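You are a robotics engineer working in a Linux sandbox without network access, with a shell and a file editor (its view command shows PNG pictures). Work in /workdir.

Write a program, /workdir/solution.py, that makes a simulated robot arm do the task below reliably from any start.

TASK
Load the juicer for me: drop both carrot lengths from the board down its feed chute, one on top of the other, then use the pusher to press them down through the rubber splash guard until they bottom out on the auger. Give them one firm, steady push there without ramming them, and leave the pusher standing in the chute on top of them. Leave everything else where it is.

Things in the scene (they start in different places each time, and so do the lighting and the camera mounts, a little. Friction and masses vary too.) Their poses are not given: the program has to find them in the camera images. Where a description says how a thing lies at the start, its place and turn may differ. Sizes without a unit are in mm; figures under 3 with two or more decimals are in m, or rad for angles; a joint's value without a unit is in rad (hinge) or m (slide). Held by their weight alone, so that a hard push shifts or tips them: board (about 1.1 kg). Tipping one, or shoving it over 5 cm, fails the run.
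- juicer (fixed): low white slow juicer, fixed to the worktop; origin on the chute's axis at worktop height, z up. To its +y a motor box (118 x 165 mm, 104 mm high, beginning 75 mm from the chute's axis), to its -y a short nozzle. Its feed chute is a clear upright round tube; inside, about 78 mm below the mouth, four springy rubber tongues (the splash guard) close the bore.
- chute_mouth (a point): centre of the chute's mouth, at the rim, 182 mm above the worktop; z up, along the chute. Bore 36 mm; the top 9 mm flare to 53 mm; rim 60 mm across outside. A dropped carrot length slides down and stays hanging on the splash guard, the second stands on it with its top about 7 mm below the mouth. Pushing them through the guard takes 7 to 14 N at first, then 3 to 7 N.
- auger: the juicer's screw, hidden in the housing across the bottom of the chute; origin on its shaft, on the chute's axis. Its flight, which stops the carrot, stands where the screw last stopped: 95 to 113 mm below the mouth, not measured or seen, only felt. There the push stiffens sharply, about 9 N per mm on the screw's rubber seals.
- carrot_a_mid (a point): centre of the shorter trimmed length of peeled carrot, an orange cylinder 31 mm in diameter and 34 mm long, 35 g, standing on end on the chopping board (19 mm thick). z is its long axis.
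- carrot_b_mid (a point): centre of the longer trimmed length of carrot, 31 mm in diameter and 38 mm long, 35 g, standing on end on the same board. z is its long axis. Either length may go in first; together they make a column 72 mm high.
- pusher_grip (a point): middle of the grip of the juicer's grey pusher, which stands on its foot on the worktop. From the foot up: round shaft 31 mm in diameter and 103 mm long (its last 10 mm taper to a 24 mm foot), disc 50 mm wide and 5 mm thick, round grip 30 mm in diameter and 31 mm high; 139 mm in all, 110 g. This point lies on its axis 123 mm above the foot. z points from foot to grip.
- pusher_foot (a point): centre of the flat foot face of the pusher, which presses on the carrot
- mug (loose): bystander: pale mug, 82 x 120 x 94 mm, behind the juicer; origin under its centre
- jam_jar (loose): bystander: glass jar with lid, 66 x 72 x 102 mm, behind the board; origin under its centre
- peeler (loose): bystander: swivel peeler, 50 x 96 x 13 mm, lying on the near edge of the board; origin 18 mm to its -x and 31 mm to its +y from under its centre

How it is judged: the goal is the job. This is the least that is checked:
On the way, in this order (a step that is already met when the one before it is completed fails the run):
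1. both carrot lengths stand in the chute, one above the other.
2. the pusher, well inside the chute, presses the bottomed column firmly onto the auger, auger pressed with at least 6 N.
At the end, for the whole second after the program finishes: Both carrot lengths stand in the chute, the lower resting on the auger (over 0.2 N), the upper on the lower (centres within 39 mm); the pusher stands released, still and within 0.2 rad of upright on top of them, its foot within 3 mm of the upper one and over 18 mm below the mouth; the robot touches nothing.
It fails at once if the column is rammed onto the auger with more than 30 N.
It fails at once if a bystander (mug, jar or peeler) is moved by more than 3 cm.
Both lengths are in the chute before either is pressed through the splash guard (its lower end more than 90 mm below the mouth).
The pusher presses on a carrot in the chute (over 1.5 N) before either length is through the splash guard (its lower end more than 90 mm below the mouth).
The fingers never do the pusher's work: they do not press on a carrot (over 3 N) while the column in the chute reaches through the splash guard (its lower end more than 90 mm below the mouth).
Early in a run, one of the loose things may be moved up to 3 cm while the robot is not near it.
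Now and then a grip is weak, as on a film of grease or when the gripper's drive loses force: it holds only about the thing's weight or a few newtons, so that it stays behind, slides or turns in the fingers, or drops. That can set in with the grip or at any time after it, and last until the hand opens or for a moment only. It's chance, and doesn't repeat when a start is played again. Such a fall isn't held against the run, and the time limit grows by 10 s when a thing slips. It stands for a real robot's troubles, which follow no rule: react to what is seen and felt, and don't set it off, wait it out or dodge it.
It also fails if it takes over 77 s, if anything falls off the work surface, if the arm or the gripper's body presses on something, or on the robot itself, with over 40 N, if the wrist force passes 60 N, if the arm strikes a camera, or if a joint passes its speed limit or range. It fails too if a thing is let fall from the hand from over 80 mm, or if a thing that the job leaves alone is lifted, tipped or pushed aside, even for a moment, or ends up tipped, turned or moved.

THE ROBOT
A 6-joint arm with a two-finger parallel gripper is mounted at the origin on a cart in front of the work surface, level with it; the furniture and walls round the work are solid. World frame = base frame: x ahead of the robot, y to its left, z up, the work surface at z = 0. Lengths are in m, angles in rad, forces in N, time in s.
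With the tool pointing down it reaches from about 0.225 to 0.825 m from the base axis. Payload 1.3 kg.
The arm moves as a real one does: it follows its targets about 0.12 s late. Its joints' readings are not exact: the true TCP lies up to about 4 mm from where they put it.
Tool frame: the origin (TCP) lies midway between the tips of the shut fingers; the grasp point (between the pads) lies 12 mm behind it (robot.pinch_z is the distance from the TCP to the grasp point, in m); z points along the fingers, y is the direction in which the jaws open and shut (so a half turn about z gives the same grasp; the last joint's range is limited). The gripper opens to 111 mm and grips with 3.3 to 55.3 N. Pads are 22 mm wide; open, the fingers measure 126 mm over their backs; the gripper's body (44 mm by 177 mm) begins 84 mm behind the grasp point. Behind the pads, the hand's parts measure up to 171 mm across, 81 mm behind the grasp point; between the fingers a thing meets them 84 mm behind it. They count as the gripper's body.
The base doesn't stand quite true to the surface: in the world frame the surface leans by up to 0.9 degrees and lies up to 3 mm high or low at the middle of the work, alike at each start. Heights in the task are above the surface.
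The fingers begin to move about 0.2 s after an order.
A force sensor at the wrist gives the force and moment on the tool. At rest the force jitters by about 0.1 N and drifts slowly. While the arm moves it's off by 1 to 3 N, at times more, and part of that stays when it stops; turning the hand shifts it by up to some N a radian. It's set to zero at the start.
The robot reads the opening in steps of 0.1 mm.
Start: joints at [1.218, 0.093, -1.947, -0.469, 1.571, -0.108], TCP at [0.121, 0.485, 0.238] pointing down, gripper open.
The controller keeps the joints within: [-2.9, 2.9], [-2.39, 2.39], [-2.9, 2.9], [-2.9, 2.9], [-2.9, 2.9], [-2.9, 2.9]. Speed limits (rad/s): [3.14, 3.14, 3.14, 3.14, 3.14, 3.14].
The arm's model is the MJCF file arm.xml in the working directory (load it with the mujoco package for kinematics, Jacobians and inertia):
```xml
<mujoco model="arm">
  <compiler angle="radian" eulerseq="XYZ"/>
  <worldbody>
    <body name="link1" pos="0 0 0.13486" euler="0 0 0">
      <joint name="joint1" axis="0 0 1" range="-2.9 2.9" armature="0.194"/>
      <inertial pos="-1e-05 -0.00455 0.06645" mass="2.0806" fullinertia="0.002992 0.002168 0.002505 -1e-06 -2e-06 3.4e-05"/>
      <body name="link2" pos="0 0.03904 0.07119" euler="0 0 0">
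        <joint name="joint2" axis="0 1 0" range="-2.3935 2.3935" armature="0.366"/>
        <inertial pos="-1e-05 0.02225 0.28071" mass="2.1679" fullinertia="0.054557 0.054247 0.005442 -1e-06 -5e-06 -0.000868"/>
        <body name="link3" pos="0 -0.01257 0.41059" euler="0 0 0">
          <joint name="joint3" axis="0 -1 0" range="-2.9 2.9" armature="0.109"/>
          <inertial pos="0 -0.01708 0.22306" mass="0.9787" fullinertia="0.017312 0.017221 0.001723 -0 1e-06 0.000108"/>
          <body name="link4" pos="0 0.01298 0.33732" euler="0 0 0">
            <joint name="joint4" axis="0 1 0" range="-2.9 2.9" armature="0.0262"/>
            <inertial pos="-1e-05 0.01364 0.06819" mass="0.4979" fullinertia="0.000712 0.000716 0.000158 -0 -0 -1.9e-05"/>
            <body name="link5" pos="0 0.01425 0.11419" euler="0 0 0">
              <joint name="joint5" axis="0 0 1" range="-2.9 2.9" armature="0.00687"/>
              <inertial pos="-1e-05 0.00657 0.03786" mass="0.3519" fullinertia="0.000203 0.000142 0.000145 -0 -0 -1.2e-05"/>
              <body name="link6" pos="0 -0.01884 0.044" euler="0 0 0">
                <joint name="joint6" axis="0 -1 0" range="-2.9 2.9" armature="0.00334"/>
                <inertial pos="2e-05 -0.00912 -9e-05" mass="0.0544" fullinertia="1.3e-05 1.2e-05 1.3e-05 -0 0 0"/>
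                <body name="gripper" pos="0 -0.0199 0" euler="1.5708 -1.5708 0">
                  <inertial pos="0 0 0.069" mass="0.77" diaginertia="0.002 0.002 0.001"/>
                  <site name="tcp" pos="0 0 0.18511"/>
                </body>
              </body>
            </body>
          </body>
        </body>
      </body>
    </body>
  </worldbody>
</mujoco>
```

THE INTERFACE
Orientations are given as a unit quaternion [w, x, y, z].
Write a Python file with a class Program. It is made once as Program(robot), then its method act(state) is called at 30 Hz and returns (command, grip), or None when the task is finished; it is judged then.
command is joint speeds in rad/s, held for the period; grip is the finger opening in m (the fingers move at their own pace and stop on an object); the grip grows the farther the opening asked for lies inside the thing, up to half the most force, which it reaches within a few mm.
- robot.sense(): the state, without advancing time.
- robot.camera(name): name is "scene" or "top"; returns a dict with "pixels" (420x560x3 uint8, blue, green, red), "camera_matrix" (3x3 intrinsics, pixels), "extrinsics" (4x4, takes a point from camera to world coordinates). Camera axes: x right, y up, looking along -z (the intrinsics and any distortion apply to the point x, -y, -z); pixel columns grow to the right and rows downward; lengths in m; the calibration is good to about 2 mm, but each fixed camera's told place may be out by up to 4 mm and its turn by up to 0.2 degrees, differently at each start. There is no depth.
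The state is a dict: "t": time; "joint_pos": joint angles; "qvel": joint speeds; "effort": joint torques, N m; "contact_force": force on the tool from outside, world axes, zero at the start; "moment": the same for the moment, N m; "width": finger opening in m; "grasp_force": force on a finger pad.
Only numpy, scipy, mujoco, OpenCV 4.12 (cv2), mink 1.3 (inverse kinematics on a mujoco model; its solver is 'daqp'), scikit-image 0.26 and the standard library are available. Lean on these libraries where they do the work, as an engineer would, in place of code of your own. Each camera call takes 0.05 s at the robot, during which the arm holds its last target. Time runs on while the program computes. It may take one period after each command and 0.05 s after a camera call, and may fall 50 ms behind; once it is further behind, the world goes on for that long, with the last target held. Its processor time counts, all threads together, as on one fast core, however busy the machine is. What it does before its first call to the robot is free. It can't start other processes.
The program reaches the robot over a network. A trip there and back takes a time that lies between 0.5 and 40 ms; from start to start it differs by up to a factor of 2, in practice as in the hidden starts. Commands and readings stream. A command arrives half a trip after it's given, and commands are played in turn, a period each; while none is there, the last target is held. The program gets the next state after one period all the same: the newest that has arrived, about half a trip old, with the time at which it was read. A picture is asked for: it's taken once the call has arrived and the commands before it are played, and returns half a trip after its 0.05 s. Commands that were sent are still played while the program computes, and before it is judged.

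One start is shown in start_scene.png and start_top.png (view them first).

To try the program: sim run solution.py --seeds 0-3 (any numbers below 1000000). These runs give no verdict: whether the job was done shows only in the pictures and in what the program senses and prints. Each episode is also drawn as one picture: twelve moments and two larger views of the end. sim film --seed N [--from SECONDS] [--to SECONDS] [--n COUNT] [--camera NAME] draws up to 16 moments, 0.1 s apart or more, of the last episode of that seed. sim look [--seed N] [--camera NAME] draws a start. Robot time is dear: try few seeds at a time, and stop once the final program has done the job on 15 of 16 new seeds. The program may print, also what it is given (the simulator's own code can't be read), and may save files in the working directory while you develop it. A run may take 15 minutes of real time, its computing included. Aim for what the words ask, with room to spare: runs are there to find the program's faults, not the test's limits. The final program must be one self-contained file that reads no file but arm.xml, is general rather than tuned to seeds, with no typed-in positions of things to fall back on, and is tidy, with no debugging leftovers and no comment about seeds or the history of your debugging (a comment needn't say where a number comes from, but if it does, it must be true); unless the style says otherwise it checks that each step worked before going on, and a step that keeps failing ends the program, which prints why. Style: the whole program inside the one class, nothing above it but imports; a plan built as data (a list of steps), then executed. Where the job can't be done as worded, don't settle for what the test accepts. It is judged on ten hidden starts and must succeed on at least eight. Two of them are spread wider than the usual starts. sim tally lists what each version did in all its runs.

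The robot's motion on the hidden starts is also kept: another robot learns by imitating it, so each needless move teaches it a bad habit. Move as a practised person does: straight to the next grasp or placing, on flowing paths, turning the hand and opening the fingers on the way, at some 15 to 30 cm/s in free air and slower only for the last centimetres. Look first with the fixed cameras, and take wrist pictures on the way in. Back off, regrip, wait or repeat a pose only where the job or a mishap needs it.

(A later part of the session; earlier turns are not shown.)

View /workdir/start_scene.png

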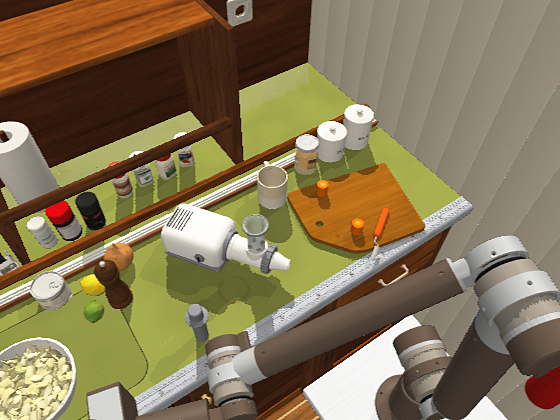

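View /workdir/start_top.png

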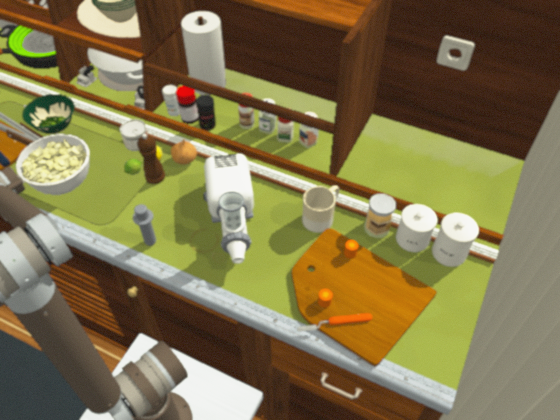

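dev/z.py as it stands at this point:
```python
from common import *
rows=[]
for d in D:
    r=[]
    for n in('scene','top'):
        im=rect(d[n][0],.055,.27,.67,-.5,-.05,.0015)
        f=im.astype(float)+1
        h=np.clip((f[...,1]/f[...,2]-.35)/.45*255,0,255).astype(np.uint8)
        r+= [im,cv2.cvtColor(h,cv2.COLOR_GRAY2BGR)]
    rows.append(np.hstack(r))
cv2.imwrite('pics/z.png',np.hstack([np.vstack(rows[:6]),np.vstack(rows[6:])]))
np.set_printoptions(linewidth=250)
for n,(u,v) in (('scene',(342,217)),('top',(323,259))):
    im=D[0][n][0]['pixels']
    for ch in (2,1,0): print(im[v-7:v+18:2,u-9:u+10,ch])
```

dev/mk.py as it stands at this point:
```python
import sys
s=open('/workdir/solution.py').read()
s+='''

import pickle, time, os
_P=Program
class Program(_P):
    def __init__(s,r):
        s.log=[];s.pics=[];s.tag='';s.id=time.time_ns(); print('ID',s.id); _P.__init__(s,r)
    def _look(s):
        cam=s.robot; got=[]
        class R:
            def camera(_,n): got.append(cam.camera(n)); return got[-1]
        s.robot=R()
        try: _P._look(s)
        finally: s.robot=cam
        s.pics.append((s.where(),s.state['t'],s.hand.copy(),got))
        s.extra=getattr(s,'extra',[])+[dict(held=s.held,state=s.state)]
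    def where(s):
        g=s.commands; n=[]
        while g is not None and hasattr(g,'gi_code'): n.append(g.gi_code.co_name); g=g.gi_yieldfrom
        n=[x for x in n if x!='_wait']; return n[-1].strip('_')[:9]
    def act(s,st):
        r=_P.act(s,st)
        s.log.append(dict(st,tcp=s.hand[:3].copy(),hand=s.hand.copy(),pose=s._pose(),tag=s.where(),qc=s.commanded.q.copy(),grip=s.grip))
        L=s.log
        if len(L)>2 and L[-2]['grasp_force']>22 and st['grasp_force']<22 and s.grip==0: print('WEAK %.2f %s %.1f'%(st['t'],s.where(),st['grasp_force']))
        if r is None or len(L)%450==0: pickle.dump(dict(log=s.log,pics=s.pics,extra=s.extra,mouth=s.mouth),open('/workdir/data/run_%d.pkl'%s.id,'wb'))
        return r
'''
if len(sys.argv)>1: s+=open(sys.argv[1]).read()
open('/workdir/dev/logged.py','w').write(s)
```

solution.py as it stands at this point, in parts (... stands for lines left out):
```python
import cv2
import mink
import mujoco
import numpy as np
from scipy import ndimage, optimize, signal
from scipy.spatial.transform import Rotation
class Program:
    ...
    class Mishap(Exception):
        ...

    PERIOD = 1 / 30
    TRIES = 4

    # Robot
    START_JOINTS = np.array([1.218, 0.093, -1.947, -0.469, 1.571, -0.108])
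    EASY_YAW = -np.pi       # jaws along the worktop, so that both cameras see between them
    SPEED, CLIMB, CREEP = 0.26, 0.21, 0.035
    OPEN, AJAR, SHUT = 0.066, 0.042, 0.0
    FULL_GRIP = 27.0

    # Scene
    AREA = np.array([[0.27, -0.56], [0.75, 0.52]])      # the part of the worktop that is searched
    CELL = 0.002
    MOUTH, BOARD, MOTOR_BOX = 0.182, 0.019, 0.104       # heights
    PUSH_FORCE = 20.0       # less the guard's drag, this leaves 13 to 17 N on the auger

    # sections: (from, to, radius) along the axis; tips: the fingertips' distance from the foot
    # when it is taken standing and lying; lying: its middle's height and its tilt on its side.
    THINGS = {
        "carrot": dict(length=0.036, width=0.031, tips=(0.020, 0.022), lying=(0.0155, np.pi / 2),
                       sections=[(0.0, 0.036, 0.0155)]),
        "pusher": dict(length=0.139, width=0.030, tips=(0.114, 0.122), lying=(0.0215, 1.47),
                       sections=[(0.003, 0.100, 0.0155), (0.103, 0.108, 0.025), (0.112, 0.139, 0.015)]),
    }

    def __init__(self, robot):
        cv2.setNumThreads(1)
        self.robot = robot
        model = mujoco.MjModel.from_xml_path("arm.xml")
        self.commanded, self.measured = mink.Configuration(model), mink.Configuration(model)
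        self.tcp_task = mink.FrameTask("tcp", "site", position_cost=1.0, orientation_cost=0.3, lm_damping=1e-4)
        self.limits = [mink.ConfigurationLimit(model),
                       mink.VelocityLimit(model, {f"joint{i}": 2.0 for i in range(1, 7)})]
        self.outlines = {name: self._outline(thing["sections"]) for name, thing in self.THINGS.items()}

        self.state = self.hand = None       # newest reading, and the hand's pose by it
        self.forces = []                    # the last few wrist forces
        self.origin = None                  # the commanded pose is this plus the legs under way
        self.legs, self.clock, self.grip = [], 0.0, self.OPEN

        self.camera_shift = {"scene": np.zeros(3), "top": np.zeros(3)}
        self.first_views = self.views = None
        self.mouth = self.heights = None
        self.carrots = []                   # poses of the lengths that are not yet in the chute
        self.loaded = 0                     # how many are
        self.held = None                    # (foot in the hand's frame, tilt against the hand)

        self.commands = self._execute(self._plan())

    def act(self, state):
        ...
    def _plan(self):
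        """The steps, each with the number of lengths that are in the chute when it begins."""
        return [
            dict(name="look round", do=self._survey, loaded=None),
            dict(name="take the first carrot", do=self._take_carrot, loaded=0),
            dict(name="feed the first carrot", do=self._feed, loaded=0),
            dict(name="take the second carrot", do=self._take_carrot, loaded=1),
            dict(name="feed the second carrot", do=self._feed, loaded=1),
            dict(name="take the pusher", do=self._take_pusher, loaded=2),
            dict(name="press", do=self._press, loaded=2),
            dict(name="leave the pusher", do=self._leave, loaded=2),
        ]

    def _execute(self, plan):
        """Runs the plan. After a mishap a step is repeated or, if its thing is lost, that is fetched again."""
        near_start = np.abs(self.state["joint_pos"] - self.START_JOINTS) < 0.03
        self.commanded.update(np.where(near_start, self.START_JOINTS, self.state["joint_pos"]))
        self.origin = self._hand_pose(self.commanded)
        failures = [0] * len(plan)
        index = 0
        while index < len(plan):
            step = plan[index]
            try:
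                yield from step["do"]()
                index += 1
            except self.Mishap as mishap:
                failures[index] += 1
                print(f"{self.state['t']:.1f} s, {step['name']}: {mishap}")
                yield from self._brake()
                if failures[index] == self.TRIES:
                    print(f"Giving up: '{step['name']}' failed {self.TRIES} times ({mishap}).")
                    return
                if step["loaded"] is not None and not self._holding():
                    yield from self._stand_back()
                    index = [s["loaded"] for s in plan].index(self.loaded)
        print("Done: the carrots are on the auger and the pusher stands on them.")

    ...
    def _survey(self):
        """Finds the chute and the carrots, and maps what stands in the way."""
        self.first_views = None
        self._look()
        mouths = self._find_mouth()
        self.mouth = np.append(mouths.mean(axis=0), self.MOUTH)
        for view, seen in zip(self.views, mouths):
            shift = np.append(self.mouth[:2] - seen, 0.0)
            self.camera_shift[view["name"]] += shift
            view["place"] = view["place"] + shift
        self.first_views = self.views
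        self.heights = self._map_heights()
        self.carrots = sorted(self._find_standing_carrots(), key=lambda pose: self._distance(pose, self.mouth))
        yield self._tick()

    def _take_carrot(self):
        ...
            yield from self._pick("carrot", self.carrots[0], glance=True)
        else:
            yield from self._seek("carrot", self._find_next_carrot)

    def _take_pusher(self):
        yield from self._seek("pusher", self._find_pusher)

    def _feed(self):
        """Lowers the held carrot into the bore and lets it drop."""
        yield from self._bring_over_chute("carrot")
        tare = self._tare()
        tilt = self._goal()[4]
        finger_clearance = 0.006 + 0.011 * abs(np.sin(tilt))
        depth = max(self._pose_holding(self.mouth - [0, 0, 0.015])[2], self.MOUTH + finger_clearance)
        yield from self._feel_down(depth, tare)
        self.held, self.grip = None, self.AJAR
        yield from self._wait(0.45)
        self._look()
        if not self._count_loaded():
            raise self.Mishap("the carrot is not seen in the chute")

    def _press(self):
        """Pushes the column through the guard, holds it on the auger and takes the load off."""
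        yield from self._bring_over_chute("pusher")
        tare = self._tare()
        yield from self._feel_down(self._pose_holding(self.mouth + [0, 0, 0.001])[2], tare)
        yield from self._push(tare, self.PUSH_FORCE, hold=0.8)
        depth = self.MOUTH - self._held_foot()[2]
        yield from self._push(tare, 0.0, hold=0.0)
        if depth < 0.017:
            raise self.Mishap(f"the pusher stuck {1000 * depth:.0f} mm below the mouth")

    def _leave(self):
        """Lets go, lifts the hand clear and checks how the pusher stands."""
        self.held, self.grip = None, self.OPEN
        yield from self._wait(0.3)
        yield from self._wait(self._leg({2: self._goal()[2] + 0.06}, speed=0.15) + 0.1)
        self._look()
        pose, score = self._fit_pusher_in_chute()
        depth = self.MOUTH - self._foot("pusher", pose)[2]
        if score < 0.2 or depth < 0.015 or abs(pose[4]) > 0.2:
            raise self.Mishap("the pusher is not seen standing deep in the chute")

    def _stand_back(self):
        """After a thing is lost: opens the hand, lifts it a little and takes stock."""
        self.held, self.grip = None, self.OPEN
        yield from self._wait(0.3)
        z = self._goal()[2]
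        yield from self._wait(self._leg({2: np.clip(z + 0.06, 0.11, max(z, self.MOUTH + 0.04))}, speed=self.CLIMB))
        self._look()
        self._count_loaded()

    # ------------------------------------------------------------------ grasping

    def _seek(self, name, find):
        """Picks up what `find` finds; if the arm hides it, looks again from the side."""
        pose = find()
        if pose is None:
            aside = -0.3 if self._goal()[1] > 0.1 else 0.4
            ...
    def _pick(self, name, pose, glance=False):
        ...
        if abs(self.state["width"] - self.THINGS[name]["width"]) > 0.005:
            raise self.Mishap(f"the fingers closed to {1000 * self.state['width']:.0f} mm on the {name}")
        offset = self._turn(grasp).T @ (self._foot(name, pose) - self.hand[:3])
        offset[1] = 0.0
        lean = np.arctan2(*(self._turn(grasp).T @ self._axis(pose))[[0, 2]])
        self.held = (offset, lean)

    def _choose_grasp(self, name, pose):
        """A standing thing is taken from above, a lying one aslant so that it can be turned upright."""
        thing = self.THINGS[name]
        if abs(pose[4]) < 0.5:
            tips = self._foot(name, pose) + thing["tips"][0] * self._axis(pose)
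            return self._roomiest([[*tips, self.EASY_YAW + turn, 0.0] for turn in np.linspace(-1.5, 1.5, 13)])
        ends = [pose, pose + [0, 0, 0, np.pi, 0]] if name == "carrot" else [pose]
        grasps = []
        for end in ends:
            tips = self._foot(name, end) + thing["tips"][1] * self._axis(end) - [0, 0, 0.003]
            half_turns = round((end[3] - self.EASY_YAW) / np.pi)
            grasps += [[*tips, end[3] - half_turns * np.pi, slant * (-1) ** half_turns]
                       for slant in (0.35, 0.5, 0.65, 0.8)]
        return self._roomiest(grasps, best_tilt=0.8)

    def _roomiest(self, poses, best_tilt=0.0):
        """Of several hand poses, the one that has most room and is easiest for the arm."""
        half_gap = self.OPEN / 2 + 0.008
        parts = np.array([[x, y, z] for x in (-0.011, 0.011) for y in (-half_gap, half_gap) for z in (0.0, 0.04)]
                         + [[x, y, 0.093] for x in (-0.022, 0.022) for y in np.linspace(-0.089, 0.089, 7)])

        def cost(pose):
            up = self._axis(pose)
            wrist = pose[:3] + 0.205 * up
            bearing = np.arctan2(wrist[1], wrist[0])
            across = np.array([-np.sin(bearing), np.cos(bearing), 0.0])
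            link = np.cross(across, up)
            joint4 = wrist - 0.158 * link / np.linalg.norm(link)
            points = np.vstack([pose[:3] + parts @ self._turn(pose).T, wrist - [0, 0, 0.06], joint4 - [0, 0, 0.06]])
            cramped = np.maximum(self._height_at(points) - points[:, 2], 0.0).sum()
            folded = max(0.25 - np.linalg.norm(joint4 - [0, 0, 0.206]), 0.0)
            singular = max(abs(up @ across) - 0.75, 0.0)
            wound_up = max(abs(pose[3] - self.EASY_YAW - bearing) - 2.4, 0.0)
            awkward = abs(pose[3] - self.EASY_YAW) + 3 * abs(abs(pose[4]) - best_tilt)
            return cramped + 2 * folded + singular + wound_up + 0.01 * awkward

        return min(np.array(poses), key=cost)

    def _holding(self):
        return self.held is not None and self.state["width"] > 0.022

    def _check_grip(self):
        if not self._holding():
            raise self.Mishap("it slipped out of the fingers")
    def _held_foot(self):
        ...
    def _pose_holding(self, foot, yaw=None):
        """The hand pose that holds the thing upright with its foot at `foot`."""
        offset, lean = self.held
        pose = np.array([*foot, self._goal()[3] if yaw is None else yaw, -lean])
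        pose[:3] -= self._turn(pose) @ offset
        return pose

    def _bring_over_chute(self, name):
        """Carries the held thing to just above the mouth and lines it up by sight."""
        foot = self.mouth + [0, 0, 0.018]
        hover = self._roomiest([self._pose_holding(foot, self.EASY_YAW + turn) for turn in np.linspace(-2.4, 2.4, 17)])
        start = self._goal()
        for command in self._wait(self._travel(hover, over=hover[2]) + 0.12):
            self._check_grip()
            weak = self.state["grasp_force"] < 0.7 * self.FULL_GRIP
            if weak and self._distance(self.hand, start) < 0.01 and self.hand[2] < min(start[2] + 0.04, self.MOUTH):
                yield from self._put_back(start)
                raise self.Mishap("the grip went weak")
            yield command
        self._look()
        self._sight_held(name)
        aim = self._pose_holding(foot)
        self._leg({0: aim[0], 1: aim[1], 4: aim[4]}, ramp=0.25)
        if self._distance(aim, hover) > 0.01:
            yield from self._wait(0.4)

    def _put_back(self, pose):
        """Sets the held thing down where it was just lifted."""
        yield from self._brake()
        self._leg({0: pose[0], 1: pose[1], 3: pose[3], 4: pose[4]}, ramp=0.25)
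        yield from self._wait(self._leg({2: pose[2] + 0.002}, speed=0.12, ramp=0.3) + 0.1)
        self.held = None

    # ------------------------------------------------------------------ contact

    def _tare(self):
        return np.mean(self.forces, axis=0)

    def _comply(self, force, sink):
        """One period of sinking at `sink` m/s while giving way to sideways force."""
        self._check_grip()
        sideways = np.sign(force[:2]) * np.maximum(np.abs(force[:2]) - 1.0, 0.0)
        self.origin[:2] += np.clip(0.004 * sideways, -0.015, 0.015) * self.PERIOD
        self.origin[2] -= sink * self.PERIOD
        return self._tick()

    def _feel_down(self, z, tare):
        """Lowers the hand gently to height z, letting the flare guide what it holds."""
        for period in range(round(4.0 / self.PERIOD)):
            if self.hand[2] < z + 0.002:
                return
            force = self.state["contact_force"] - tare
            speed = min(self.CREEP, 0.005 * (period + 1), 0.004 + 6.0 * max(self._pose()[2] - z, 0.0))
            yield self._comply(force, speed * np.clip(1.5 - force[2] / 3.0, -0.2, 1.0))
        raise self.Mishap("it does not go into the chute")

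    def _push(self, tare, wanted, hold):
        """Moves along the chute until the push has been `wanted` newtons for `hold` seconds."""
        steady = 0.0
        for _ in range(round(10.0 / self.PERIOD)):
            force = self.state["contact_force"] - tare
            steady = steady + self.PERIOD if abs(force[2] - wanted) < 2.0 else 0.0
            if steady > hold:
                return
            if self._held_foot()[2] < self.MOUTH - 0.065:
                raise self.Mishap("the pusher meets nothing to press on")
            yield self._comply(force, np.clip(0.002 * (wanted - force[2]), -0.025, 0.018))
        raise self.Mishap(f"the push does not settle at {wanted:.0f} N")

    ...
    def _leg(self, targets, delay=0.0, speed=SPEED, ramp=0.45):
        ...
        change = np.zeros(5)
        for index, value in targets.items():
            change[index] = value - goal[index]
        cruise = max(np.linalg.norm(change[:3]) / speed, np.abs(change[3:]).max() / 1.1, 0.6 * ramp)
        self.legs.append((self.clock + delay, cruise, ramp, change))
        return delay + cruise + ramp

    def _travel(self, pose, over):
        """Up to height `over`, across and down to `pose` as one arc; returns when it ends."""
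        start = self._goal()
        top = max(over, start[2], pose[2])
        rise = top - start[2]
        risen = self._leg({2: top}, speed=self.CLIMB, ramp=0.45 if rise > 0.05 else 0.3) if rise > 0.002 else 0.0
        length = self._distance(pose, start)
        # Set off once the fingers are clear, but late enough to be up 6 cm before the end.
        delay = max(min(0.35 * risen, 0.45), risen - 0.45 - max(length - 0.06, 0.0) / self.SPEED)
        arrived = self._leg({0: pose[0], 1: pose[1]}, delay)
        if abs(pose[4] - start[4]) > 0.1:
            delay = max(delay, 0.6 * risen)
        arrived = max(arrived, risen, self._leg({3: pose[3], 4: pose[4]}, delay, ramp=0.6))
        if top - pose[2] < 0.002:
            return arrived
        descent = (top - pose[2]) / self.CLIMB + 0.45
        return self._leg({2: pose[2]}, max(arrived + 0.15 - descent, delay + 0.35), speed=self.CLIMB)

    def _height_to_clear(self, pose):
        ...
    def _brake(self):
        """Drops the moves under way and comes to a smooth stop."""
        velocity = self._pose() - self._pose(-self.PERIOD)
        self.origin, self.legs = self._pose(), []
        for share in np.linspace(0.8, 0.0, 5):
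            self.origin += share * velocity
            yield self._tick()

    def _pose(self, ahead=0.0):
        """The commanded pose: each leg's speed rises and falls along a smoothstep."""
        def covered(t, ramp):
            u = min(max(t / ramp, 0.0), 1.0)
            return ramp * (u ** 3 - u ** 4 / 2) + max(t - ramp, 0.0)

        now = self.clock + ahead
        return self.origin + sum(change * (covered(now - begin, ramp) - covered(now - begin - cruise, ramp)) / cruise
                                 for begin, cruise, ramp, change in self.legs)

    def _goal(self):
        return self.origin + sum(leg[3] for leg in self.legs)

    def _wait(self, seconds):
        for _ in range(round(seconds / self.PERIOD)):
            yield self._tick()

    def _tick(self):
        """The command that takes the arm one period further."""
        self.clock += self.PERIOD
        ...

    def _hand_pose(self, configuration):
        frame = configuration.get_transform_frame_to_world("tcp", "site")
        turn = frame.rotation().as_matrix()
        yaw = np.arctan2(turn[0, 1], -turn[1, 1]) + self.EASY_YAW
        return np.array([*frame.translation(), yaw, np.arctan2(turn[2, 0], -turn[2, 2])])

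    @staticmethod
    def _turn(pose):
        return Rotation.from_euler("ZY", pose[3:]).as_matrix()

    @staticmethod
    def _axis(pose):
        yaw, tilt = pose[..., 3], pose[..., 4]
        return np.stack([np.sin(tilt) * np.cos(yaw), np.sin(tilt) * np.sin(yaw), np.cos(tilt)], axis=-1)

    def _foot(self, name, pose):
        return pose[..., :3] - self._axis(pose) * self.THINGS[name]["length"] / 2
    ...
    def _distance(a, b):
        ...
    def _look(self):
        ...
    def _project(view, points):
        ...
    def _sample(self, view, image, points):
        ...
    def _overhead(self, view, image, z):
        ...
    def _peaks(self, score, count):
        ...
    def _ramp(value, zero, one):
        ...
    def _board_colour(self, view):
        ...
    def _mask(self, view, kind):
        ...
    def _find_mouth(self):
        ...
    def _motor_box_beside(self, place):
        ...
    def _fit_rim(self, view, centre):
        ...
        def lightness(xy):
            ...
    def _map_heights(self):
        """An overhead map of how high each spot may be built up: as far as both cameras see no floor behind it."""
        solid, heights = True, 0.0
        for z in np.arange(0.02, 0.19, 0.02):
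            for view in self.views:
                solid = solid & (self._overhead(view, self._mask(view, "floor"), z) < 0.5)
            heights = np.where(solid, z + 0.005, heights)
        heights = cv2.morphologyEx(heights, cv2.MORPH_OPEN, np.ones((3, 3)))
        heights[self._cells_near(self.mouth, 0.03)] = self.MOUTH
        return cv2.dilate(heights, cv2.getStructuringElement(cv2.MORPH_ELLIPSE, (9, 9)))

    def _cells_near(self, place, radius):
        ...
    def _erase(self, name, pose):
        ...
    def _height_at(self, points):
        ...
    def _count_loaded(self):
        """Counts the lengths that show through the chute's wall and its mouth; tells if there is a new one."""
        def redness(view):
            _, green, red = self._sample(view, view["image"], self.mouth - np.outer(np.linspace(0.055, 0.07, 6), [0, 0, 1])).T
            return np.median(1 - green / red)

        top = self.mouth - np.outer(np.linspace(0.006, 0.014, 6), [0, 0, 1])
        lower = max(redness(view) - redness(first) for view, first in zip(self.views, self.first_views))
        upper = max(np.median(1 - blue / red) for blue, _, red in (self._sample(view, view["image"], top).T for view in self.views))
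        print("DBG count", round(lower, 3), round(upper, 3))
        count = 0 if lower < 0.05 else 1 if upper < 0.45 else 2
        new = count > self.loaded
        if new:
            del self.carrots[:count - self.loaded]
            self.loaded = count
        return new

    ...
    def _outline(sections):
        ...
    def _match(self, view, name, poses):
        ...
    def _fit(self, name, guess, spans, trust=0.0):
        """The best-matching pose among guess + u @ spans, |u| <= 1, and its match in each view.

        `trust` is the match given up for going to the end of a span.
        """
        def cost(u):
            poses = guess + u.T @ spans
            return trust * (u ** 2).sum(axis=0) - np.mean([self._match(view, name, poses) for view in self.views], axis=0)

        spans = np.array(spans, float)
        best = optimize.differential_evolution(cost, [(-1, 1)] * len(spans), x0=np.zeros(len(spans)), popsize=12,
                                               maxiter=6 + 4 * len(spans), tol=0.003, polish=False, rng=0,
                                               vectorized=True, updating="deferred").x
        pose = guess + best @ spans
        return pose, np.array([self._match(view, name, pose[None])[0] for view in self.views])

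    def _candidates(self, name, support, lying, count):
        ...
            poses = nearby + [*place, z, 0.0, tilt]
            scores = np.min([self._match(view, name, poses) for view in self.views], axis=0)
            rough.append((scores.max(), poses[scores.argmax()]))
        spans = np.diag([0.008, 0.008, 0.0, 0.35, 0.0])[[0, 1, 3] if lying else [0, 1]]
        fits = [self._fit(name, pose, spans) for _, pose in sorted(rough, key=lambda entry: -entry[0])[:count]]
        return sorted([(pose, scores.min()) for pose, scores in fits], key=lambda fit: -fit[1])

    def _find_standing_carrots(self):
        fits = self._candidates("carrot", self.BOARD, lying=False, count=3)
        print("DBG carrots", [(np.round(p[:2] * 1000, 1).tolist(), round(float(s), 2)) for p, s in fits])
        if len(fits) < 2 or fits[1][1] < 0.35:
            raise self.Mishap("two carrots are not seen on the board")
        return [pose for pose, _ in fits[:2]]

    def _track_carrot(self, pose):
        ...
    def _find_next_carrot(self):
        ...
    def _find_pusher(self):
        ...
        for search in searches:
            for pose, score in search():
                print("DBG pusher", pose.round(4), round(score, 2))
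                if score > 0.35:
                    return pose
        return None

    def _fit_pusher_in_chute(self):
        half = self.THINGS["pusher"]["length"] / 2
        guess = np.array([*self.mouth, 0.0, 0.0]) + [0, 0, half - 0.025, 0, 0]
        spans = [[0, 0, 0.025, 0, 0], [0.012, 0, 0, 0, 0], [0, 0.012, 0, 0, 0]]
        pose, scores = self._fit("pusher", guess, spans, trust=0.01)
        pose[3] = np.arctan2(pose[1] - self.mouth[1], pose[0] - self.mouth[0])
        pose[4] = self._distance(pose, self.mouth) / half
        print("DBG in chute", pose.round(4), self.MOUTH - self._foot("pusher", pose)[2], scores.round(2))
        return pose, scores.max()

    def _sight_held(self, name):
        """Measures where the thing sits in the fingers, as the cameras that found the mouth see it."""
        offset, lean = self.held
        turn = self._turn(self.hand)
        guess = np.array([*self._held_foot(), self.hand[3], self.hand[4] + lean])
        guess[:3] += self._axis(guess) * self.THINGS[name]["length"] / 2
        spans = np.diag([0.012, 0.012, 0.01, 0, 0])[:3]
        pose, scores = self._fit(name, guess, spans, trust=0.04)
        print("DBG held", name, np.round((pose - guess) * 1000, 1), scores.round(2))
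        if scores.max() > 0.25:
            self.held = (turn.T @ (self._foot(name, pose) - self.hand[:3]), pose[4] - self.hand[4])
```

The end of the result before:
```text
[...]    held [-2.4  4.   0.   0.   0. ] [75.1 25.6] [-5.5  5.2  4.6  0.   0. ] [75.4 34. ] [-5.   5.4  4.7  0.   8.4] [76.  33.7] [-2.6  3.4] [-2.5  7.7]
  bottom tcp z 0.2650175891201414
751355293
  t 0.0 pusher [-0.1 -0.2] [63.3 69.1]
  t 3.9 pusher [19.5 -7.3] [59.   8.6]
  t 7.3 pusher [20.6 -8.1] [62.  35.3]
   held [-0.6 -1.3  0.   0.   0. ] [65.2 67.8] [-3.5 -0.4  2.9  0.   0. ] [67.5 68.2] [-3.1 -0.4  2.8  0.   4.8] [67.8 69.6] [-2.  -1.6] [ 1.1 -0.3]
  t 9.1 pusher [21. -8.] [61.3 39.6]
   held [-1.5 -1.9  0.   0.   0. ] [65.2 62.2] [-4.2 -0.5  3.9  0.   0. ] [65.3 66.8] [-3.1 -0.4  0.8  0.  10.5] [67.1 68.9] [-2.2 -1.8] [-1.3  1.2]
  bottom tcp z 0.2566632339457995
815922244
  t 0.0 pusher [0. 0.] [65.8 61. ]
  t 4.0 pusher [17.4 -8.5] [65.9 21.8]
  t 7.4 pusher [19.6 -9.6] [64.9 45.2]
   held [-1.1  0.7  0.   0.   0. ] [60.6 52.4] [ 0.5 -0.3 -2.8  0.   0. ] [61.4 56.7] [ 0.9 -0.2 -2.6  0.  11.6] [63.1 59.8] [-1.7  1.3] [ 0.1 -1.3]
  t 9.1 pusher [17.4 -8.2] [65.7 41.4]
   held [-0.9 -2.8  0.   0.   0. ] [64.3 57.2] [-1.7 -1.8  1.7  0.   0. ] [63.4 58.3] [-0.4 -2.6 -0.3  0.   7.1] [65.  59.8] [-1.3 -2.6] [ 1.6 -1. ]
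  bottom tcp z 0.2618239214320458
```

```bash
cd /workdir; cat > dev/ed.py <<'E'
s=open('/workdir/solution.py').read()
def rep(a,b):
    global s
    assert s.count(a)==1,(s.count(a),a)
    s=s.replace(a,b)
def cut(a,b,new):
    global s
    assert s.count(a)==1,(s.count(a),a)
    i=s.index(a); j=s.index(b,i) if b else len(s); s=s[:i]+new+s[j:]
def save(): open('/workdir/solution.py','w').write(s)
E
cd dev; python - <<'E'
import ed
from ed import rep,cut,save
rep("TRIES = 4","TRIES = 5")
rep("0.26, 0.21, 0.035","0.25, 0.20, 0.04")
rep("tips=(0.020, 0.022)","tips=(0.020, 0.024)")
rep("    FULL_GRIP = 27.0\n","""    FULL_GRIP = 27.0
    HEADROOM = 0.022
    # The lowest points of the open fingers and of the gripper's body, from the TCP with z up.
    HAND = np.array([[x, y, z] for x in (-0.011, 0.011) for y in (-0.041, 0.041) for z in (0.0, 0.04)]
                    + [[x, y, 0.093] for x in (-0.022, 0.022) for y in np.linspace(-0.089, 0.089, 7)])
""")
rep("""        self.carrots = []                   # poses of the lengths that are not yet in the chute
        self.loaded = 0                     # how many are
""","""        self.waiting = {}                   # per kind of thing, the poses of those still to be fetched
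        self.loaded = 0                     # how many lengths are in the chute
""")
cut('            dict(name="look round"','        ]\n','''            dict(name="look round", loaded=None, do=self._survey, args=()),
            dict(name="take the first carrot", loaded=0, do=self._take, args=("carrot",)),
            dict(name="feed the first carrot", loaded=0, do=self._feed, args=()),
            dict(name="take the second carrot", loaded=1, do=self._take, args=("carrot",)),
            dict(name="feed the second carrot", loaded=1, do=self._feed, args=()),
            dict(name="take the pusher", loaded=2, do=self._take, args=("pusher",)),
            dict(name="press", loaded=2, do=self._press, args=()),
            dict(name="leave the pusher", loaded=2, do=self._leave, args=()),
''')
rep('step["do"]()','step["do"](*step["args"])')
rep("""                    yield from self._stand_back()
                    index =""","""                    yield from self._stand_back()
                    self._count_loaded()
                    index =""")
rep("Finds the chute and the carrots,","Finds the chute, the carrots and the pusher,")
cut("        self.carrots = sorted(","    def _feed(",'''        carrots = self._candidates("carrot", self.BOARD, lying=False, count=3)[:2]
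        if carrots[1][1] < 0.4:
            raise self.Mishap("two carrots are not seen on the board")
        self.waiting = dict(carrot=sorted((pose for pose, _ in carrots), key=lambda pose: self._distance(pose, self.mouth)),
                            pusher=[self._candidates("pusher", 0.0, lying=False, count=2)[0][0]])
        yield self._tick()

    def _take(self, name):
        """Reaches for the next thing of its kind, standing or lying, and closes the fingers on it."""
        pose = self._locate(name)
        if pose is None:
            aside = -0.3 if self._goal()[1] > 0.1 else 0.4
            yield from self._wait(self._travel(np.array([0.3, aside, 0.24, self.EASY_YAW, 0.0])) + 0.1)
            self._look()
            pose = self._locate(name)
        if pose is None:
            raise self.Mishap(f"the {name} is nowhere to be seen")
        grasp = self._choose_grasp(name, pose)
        # The first pictures are old by the time the hand is there, so it looks again on the way in.
        glance = self.views is self.first_views
        above = grasp + [0, 0, 0.06 if glance else 0.045, 0, 0]
        arrival = self._travel(above)
        yield from self._wait(0.2)
        self.grip = self.OPEN
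        yield from self._wait(arrival - (0.2 if glance else 0.55))
        if glance:
            self._look()
            pose = self._locate(name)
            if pose is None or abs(pose[4]) > 0.5 or self._distance(pose, above) > 0.05:
                raise self.Mishap(f"the {name} is no longer there")
            grasp[:2] = pose[:2]
            self._leg({0: grasp[0], 1: grasp[1]}, ramp=0.25)
            yield from self._wait(0.25 if self._distance(grasp, above) > 0.008 else 0.0)
        tare = self._tare()
        for _ in self._periods(self._leg({2: grasp[2]}, speed=0.11, ramp=0.35)):
            if self.state["contact_force"][2] - tare[2] > 9.0:
                raise self.Mishap(f"the fingers struck something on the way to the {name}")
            yield self._tick()
        yield from self._close(name)
        self._note_hold(name, pose)
        self.held[0][1] = 0.0       # the jaws have centred it

''')
cut("        self.held, self.grip = None, self.AJAR\n","    def _press(",'''        self.held, self.grip = None, self.AJAR
        yield from self._wait(0.45)
        if abs(tilt) > 0.3:
            yield from self._stand_back()
        else:
            self._look()
        if not self._count_loaded():
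            raise self.Mishap("the carrot is not seen in the chute")

''')
cut("    def _leave(","    def _choose_grasp(",'''    def _leave(self):
        """Lets go, lifts the hand clear and checks how the pusher stands."""
        yield from self._stand_back()
        pose, score = self._fit_pusher_in_chute()
        if score < 0.2 or self.MOUTH - self._foot("pusher", pose)[2] < 0.014:
            raise self.Mishap("the pusher is not seen standing deep in the chute")

    def _stand_back(self):
        """Opens the hand, lifts it clear, points it straight down and looks."""
        opening = self.grip != self.OPEN
        self.held, self.grip = None, self.OPEN
        yield from self._wait(0.3 if opening else 0.0)
        pose = self._goal()
        risen = self._leg({2: np.clip(pose[2] + 0.06, 0.12, 0.35)}, speed=0.15)
        if abs(pose[4]) > 0.1:
            risen = self._leg({3: self.EASY_YAW, 4: 0.0}, delay=0.7 * risen, ramp=0.6)
        yield from self._wait(risen + 0.1)
        self._look()

    # ------------------------------------------------------------------ grasping

''')
cut("        half_gap = self.OPEN","        def cost(pose):","")
rep("pose[:3] + parts @ self._turn(pose).T, wrist","self._hand_points(pose), wrist")
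rep("awkward = abs(pose[3] - self.EASY_YAW) + 3 * abs(abs(pose[4]) - best_tilt)",
    "hiding = max(-up[0], 0.0)       # leaning towards the cameras\n            awkward = abs(pose[3] - self.EASY_YAW) + 4 * abs(abs(pose[4]) - best_tilt) + 3 * hiding")
rep("    def _holding(self):",'''    def _close(self, name):
        self.grip = self.SHUT
        for _ in self._periods(1.0):
            if self.state["grasp_force"] > 0.8 * self.FULL_GRIP:
                break
            yield self._tick()
        if abs(self.state["width"] - self.THINGS[name]["width"]) > 0.0025:
            self.held = None
            raise self.Mishap(f"the fingers closed to {1000 * self.state['width']:.0f} mm on the {name}")

    def _regrip(self, name, pose):
        """Sets the thing back down where it was just lifted and grips it afresh."""
        yield from self._brake(periods=2)
        ramp = 0.3 if self.hand[2] < pose[2] + 0.005 else 0.45
        yield from self._wait(self._leg(dict(enumerate(pose)), speed=0.1, ramp=ramp) + 0.15)
        self.grip = self.AJAR
        yield from self._wait(0.3)
        yield from self._close(name)

    def _note_hold(self, name, pose):
        """Remembers how the thing at `pose` sits in the hand."""
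        into_hand = self._turn(self.hand).T
        axis = into_hand @ self._axis(pose)
        self.held = (into_hand @ (self._foot(name, pose) - self.hand[:3]), np.arctan2(axis[0], axis[2]))

    def _holding(self):''')
rep('''        self.held[0][1] = 0.0       # the jaws have centred it
''','''        self.held[0][1] = 0.0       # the jaws have centred it
''')
cut("        foot = self.mouth + [0, 0, 0.018]","    # ------------------------------------------------------------------ contact",'''        foot = self.mouth + [0, 0, self.HEADROOM]
        hover = self._roomiest([self._pose_holding(foot, self.EASY_YAW + turn) for turn in np.linspace(-2.4, 2.4, 17)])
        start = self._goal()
        just_taken = self._distance(start, hover) > 0.05
        for _ in self._periods(self._travel(hover) + 0.12):
            self._check_grip()
            low = just_taken and self.hand[2] < start[2] + 0.035 and self._distance(self.hand, start) < 0.01
            if low and self.state["grasp_force"] < 0.7 * self.FULL_GRIP:
                yield from self._regrip(name, start)
                raise self.Mishap("the grip went weak; gripped again")
            yield self._tick()
        self._look()
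        self._sight_held(name)
        aim = self._pose_holding(foot)
        lined_up = self._leg({0: aim[0], 1: aim[1], 4: aim[4]}, ramp=0.25)
        if self._distance(aim, hover) > 0.01:
            yield from self._wait(lined_up + 0.1)

''')
rep("np.clip(0.004 * sideways, -0.015, 0.015)","np.clip(0.005 * sideways, -0.02, 0.02)")
rep("for period in range(round(4.0 / self.PERIOD)):","for period in self._periods(4.0):")
rep("for _ in range(round(10.0 / self.PERIOD)):","for _ in self._periods(10.0):")
rep("yield from self._push(tare, 0.0, hold=0.0)","yield from self._push(tare, 1.0, hold=0.15)")
cut("    def _travel(","    def _pose(self",'''    def _travel(self, pose):
        """Up, across and down to `pose` as one arc that clears the height map; returns when it ends."""
        start = self._goal()
        length = self._distance(pose, start)
        shares = np.linspace(0.0, 1.0, 40)
        needed = np.zeros(len(shares))
        if length > 0.015:
            for index, between in enumerate(start + np.outer(shares, pose - start)):
                points = self._hand_points(between)
                heights = self._height_at(points)
                needed[index] = np.max(np.where(heights > 0, heights + between[2] - points[:, 2], 0.0)) + self.HEADROOM
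        top = max(needed.max(), start[2], pose[2])

        def head_start(z, covered):
            """How much earlier than the crossing the climb from z must begin."""
            return np.max(np.where(needed > z + 0.002, 0.2 + (needed - z) / self.CLIMB - covered / self.SPEED, 0.0))

        risen = delay = 0.0
        if top - start[2] > 0.002:
            risen = self._leg({2: top}, speed=self.CLIMB, ramp=0.5 if top - start[2] > 0.05 else 0.3)
            delay = min(max(head_start(start[2], shares * length), min(0.35 * risen, 0.45)), risen)
        arrived = self._leg({0: pose[0], 1: pose[1]}, delay)
        arrived = max(arrived, risen, self._leg({3: pose[3], 4: pose[4]}, max(delay, 0.6 * risen), ramp=0.6))
        if top - pose[2] < 0.002:
            return arrived
        descent = (top - pose[2]) / self.CLIMB + 0.45
        lag = np.clip(head_start(pose[2], (1 - shares) * length), 0.15, descent)
        return self._leg({2: pose[2]}, max(arrived + lag - descent, risen), speed=self.CLIMB)

    def _brake(self, periods=5):
        """Drops the moves under way and comes to a smooth stop."""
        velocity = self._pose() - self._pose(-self.PERIOD)
        self.origin, self.legs = self._pose(), []
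        if np.abs(velocity).max() > 1e-4:
            for share in np.linspace(1.0, 0.0, periods + 2)[1:-1]:
                self.origin += share * velocity
                yield self._tick()

''')
rep('''    def _wait(self, seconds):
        for _ in range(round(seconds / self.PERIOD)):''','''    def _periods(self, seconds):
        return range(round(seconds / self.PERIOD))

    def _wait(self, seconds):
        for _ in self._periods(seconds):''')
rep("    @staticmethod\n    def _turn(",'''    def _hand_points(self, pose):
        """The lowest points of the hand at `pose`, and of what it holds."""
        rim = [] if self.held is None else self.held[0] + 0.02 * np.array([[1, 0, 0], [-1, 0, 0], [0, 1, 0], [0, -1, 0]])
        return pose[:3] + np.array([*self.HAND, *rim]) @ self._turn(pose).T

    @staticmethod
    def _turn(''')
rep("np.where(solid, z + 0.005, heights)","np.where(solid, z + 0.002, heights)")
rep("del self.carrots[:count - self.loaded]",'del self.waiting["carrot"][:count - self.loaded]')
cut("        def cost(u):","        spans = np.array(spans",'''        def cost(u):
            # A root mean square lets the view that sees the thing better count for more.
            scores = np.maximum([self._match(view, name, guess + u.T @ spans) for view in self.views], 0.0)
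            return trust * (u ** 2).sum(axis=0) - np.sqrt(np.mean(scores ** 2, axis=0))

''')
cut("    def _find_standing_carrots(","    def _fit_pusher_in_chute(",'''    def _locate(self, name):
        """The pose of the next thing to fetch: near where it last stood or else anywhere; None if unseen."""
        last, *others = self.waiting[name]
        for pose, score in self._searches(name, last):
            print("DBG locate", name, pose.round(4), np.round((pose - last)[:2] * 1000, 1), round(score, 2))
            if score > self.THINGS[name]["good_match"] and all(self._distance(pose, other) > 0.025 for other in others):
                self._erase(name, last)
                self._erase(name, pose)
                self.waiting[name][0] = pose
                return pose
        return None

    def _searches(self, name, last):
        """Fits of the thing, in the order in which they are worth trying."""
        if last[4] == 0.0:
            for reach in (0.006, 0.036):
                pose, scores = self._fit(name, last, np.eye(5)[:2] * reach)
                if self._distance(pose, last) < 0.9 * reach:
                    yield pose, scores.max() - 0.1
        supports = (0.0, self.BOARD, self.MOTOR_BOX) if name == "carrot" else (0.0,)
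        yield from sorted((fit for support in supports for lying in (False, True)
                           for fit in self._candidates(name, support, lying, count=2)), key=lambda fit: -fit[1])
        if name == "pusher":
            yield self._fit_pusher_in_chute()

''')
rep("lying=(0.0155, np.pi / 2),\n                       sections","lying=(0.0155, np.pi / 2),\n                       good_match=0.45, sections")
rep("lying=(0.0215, 1.47),\n                       sections","lying=(0.0215, 1.47),\n                       good_match=0.35, sections")
cut("        offset, lean = self.held\n        turn =",None,'''        guess = np.array([*self._held_foot(), self.hand[3], self.hand[4] + self.held[1]])
        guess[:3] += self._axis(guess) * self.THINGS[name]["length"] / 2
        pose, scores = self._fit(name, guess, np.diag([0.012, 0.012, 0.004, 0, 0])[:3], trust=0.03)
        # After a slip it may hang lower, and have swung about the jaws' axis.
        forward = self._turn(np.array([0, 0, 0, guess[3], 0]))[:, 0]
        swing = self.THINGS[name]["swing"]
        spans = np.diag([0.015, 0.012, 0.018, 0, 0])
        spans[3] = [*forward * swing * (guess[2] - self.hand[2] - self.robot.pinch_z), 0, swing]
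        slipped, slipped_scores = self._fit(name, guess, spans[:4], trust=0.03)
        print("DBG held", name, np.round((pose - guess) * 1000, 1), scores.round(2), np.round((slipped - guess) * 1000, 1), slipped_scores.round(2))
        if slipped_scores.mean() > scores.mean() + 0.08:
            pose, scores = slipped, slipped_scores
        if scores.max() > 0.3:
            self._note_hold(name, pose)
''')
rep("good_match=0.45, sections","swing=0.7, good_match=0.45, sections")
rep("good_match=0.35, sections","swing=0.3, good_match=0.35,\n                       sections")
rep("width=0.031,","width=0.0308,"); rep("width=0.030,","width=0.0296,")
save()
E
cd ..; sed -i 's/^class Rb:/class Rb:\n    pinch_z=.0115/' dev/off.py; python dev/mk.py; sim run dev/logged.py --seeds 5-8 | grep -v "DBG mouth"
```

```text
seed 5: ran (33.73 s, 0.12 s of it while the program computed)
  peaks (forces smoothed over 0.04 s; joint_speed as a share of its limit): {'wrist_N': 18.93, 'joint_speed': 0.25}
  printed:
    ID 1799221525019037657
    DBG locate carrot [ 0.4506 -0.1695  0.037   0.      0.    ] [0.2 0.1] 0.72
    DBG locate carrot [ 0.4503 -0.169   0.037   0.      0.    ] [-0.3  0.5] 0.7
    WEAK 5.57 bring_ove 20.7
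    7.0 s, feed the first carrot: the grip went weak; gripped again
    WEAK 7.17 brake 8.7
    8.5 s, feed the first carrot: the grip went weak; gripped again
    DBG held carrot [-1.4 -0.6  1.3  0.   0. ] [0.78 0.41] [ -4.3   1.7   5.5   0.  -44.5] [0.79 0.48]
    DBG count 0.16 0.085
    DBG locate carrot [ 0.5136 -0.336   0.037   0.      0.    ] [0.1 0.5] 0.73
    DBG held carrot [-3.   0.7  2.   0.   0. ] [0.75 0.46] [-3.8  1.3  3.8  0.  23.2] [0.76 0.49]
    DBG count 0.148 0.94
    DBG locate pusher [0.3829 0.2527 0.0695 0.     0.    ] [-27.3  11.9] 0.53
    DBG held pusher [ 1.4  1.2 -0.3  0.   0. ] [0.43 0.58] [-0.1  0.3 -0.2  0.  35.5] [0.44 0.58]
    DBG in chute [0.5068 0.0335 0.2124 2.9572 0.0351] 0.039026721540802556 [0.34 0.39]
    Done: the carrots are on the auger and the pusher stands on them.
seed 6: ran (31.9 s, 0.17 s of it while the program computed)
  peaks (forces smoothed over 0.04 s; joint_speed as a share of its limit): {'wrist_N': 20.12, 'joint_speed': 0.23}
  printed:
    ID 1799221524855520878
    DBG locate carrot [ 0.554  -0.2354  0.037   0.      0.    ] [0. 0.] 0.82
    DBG locate carrot [ 0.5544 -0.2355  0.037   0.      0.    ] [ 0.4 -0.1] 0.81
    DBG held carrot [-1.6  2.5  0.1  0.   0. ] [0.82 0.7 ] [-1.5  2.5 -0.   0.  37. ] [0.81 0.7 ]
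    DBG count 0.197 0.044
    DBG locate carrot [ 0.4637 -0.2423  0.037   0.      0.    ] [ 0.4 -0.6] 0.8
    DBG held carrot [ 0.5  1.7 -0.9  0.   0. ] [0.8  0.73] [  0.3   1.1  -0.6   0.  102. ] [0.79 0.77]
    DBG count 0.162 0.798
    DBG locate pusher [0.5136 0.2176 0.0695 0.     0.    ] [24.1 -2.3] 0.56
    WEAK 19.69 brake 11.8
    21.5 s, press: the grip went weak; gripped again
    DBG held pusher [-2.5  2.   0.9  0.   0. ] [0.49 0.54] [-2.   2.   1.   0.  26.8] [0.49 0.57]
    DBG in chute [ 0.5194 -0.0135  0.2209 -3.0966  0.0326] 0.030597015778634384 [0.4  0.41]
    Done: the carrots are on the auger and the pusher stands on them.
seed 7: ran (32.53 s, 0.16 s of it while the program computed)
  peaks (forces smoothed over 0.04 s; joint_speed as a share of its limit): {'wrist_N': 18.63, 'joint_speed': 0.22}
  printed:
    ID 1799221524848069514
    DBG locate carrot [ 0.5592 -0.2062  0.037   0.      0.    ] [ 0.  -0.1] 0.8
    DBG locate carrot [ 0.5585 -0.2058  0.037   0.      0.    ] [-0.7  0.4] 0.75
    WEAK 5.91 brake 11.6
    7.2 s, feed the first carrot: the grip went weak; gripped again
    DBG held carrot [-2.   3.7  1.4  0.   0. ] [0.69 0.42] [-3.4  5.   3.3  0.  50.9] [0.69 0.45]
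    DBG count 0.172 0.131
    DBG locate carrot [ 0.5679 -0.388   0.037   0.      0.    ] [ 0.9 -0.4] 0.81
    DBG held carrot [-5.2  3.9  0.8  0.   0. ] [0.76 0.45] [ -5.3   3.9   0.4   0.  120.4] [0.81 0.47]
    DBG count 0.175 0.844
    DBG locate pusher [0.4092 0.2377 0.0695 0.     0.    ] [-12.1  -8.1] 0.54
    DBG held pusher [-1.2  3.  -0.9  0.   0. ] [0.44 0.53] [-1.7  3.1 -1.2  0.  23.1] [0.45 0.54]
    DBG in chute [ 0.4934  0.0437  0.2185 -3.1185  0.045 ] 0.03288273045025858 [0.41 0.41]
    Done: the carrots are on the auger and the pusher stands on them.
seed 8: ran (29.91 s, 0.14 s of it while the program computed)
  peaks (forces smoothed over 0.04 s; joint_speed as a share of its limit): {'wrist_N': 18.49, 'joint_speed': 0.26}
  printed:
    ID 1799221526605562766
    DBG locate carrot [ 0.4324 -0.2227  0.037   0.      0.    ] [0. 0.] 0.75
    DBG locate carrot [ 0.4321 -0.2237  0.037   0.      0.    ] [-0.3 -1. ] 0.75
    DBG held carrot [-1.2 -1.4  1.8  0.   0. ] [0.81 0.57] [-1.9 -1.   2.9  0.   3.2] [0.81 0.59]
    DBG count 0.163 0.254
    DBG locate carrot [ 0.4381 -0.3474  0.037   0.      0.    ] [0.8 0.3] 0.78
    DBG held carrot [-2.7 -0.4  1.7  0.   0. ] [0.74 0.56] [-3.  -0.6  2.6  0.  96.5] [0.78 0.59]
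    DBG count 0.142 0.929
    DBG locate pusher [0.4771 0.2789 0.0695 0.     0.    ] [13.1  3.1] 0.52
    WEAK 22.27 bring_ove 15.5
    DBG held pusher [-2.   0.4 -1.1  0.   0. ] [0.49 0.55] [-1.9  0.9 -5.9  0.  51.2] [0.52 0.59]
    DBG in chute [0.4267 0.0376 0.2278 2.8109 0.0335] 0.023709798536339366 [0.52 0.49]
    Done: the carrots are on the auger and the pusher stands on them.
seed 5 drawn, picture: /workdir/pics/film_22_5.png
seed 6 drawn, picture: /workdir/pics/film_22_6.png
seed 7 drawn, picture: /workdir/pics/film_22_7.png
seed 8 drawn, picture: /workdir/pics/film_22_8.png
4 run
```

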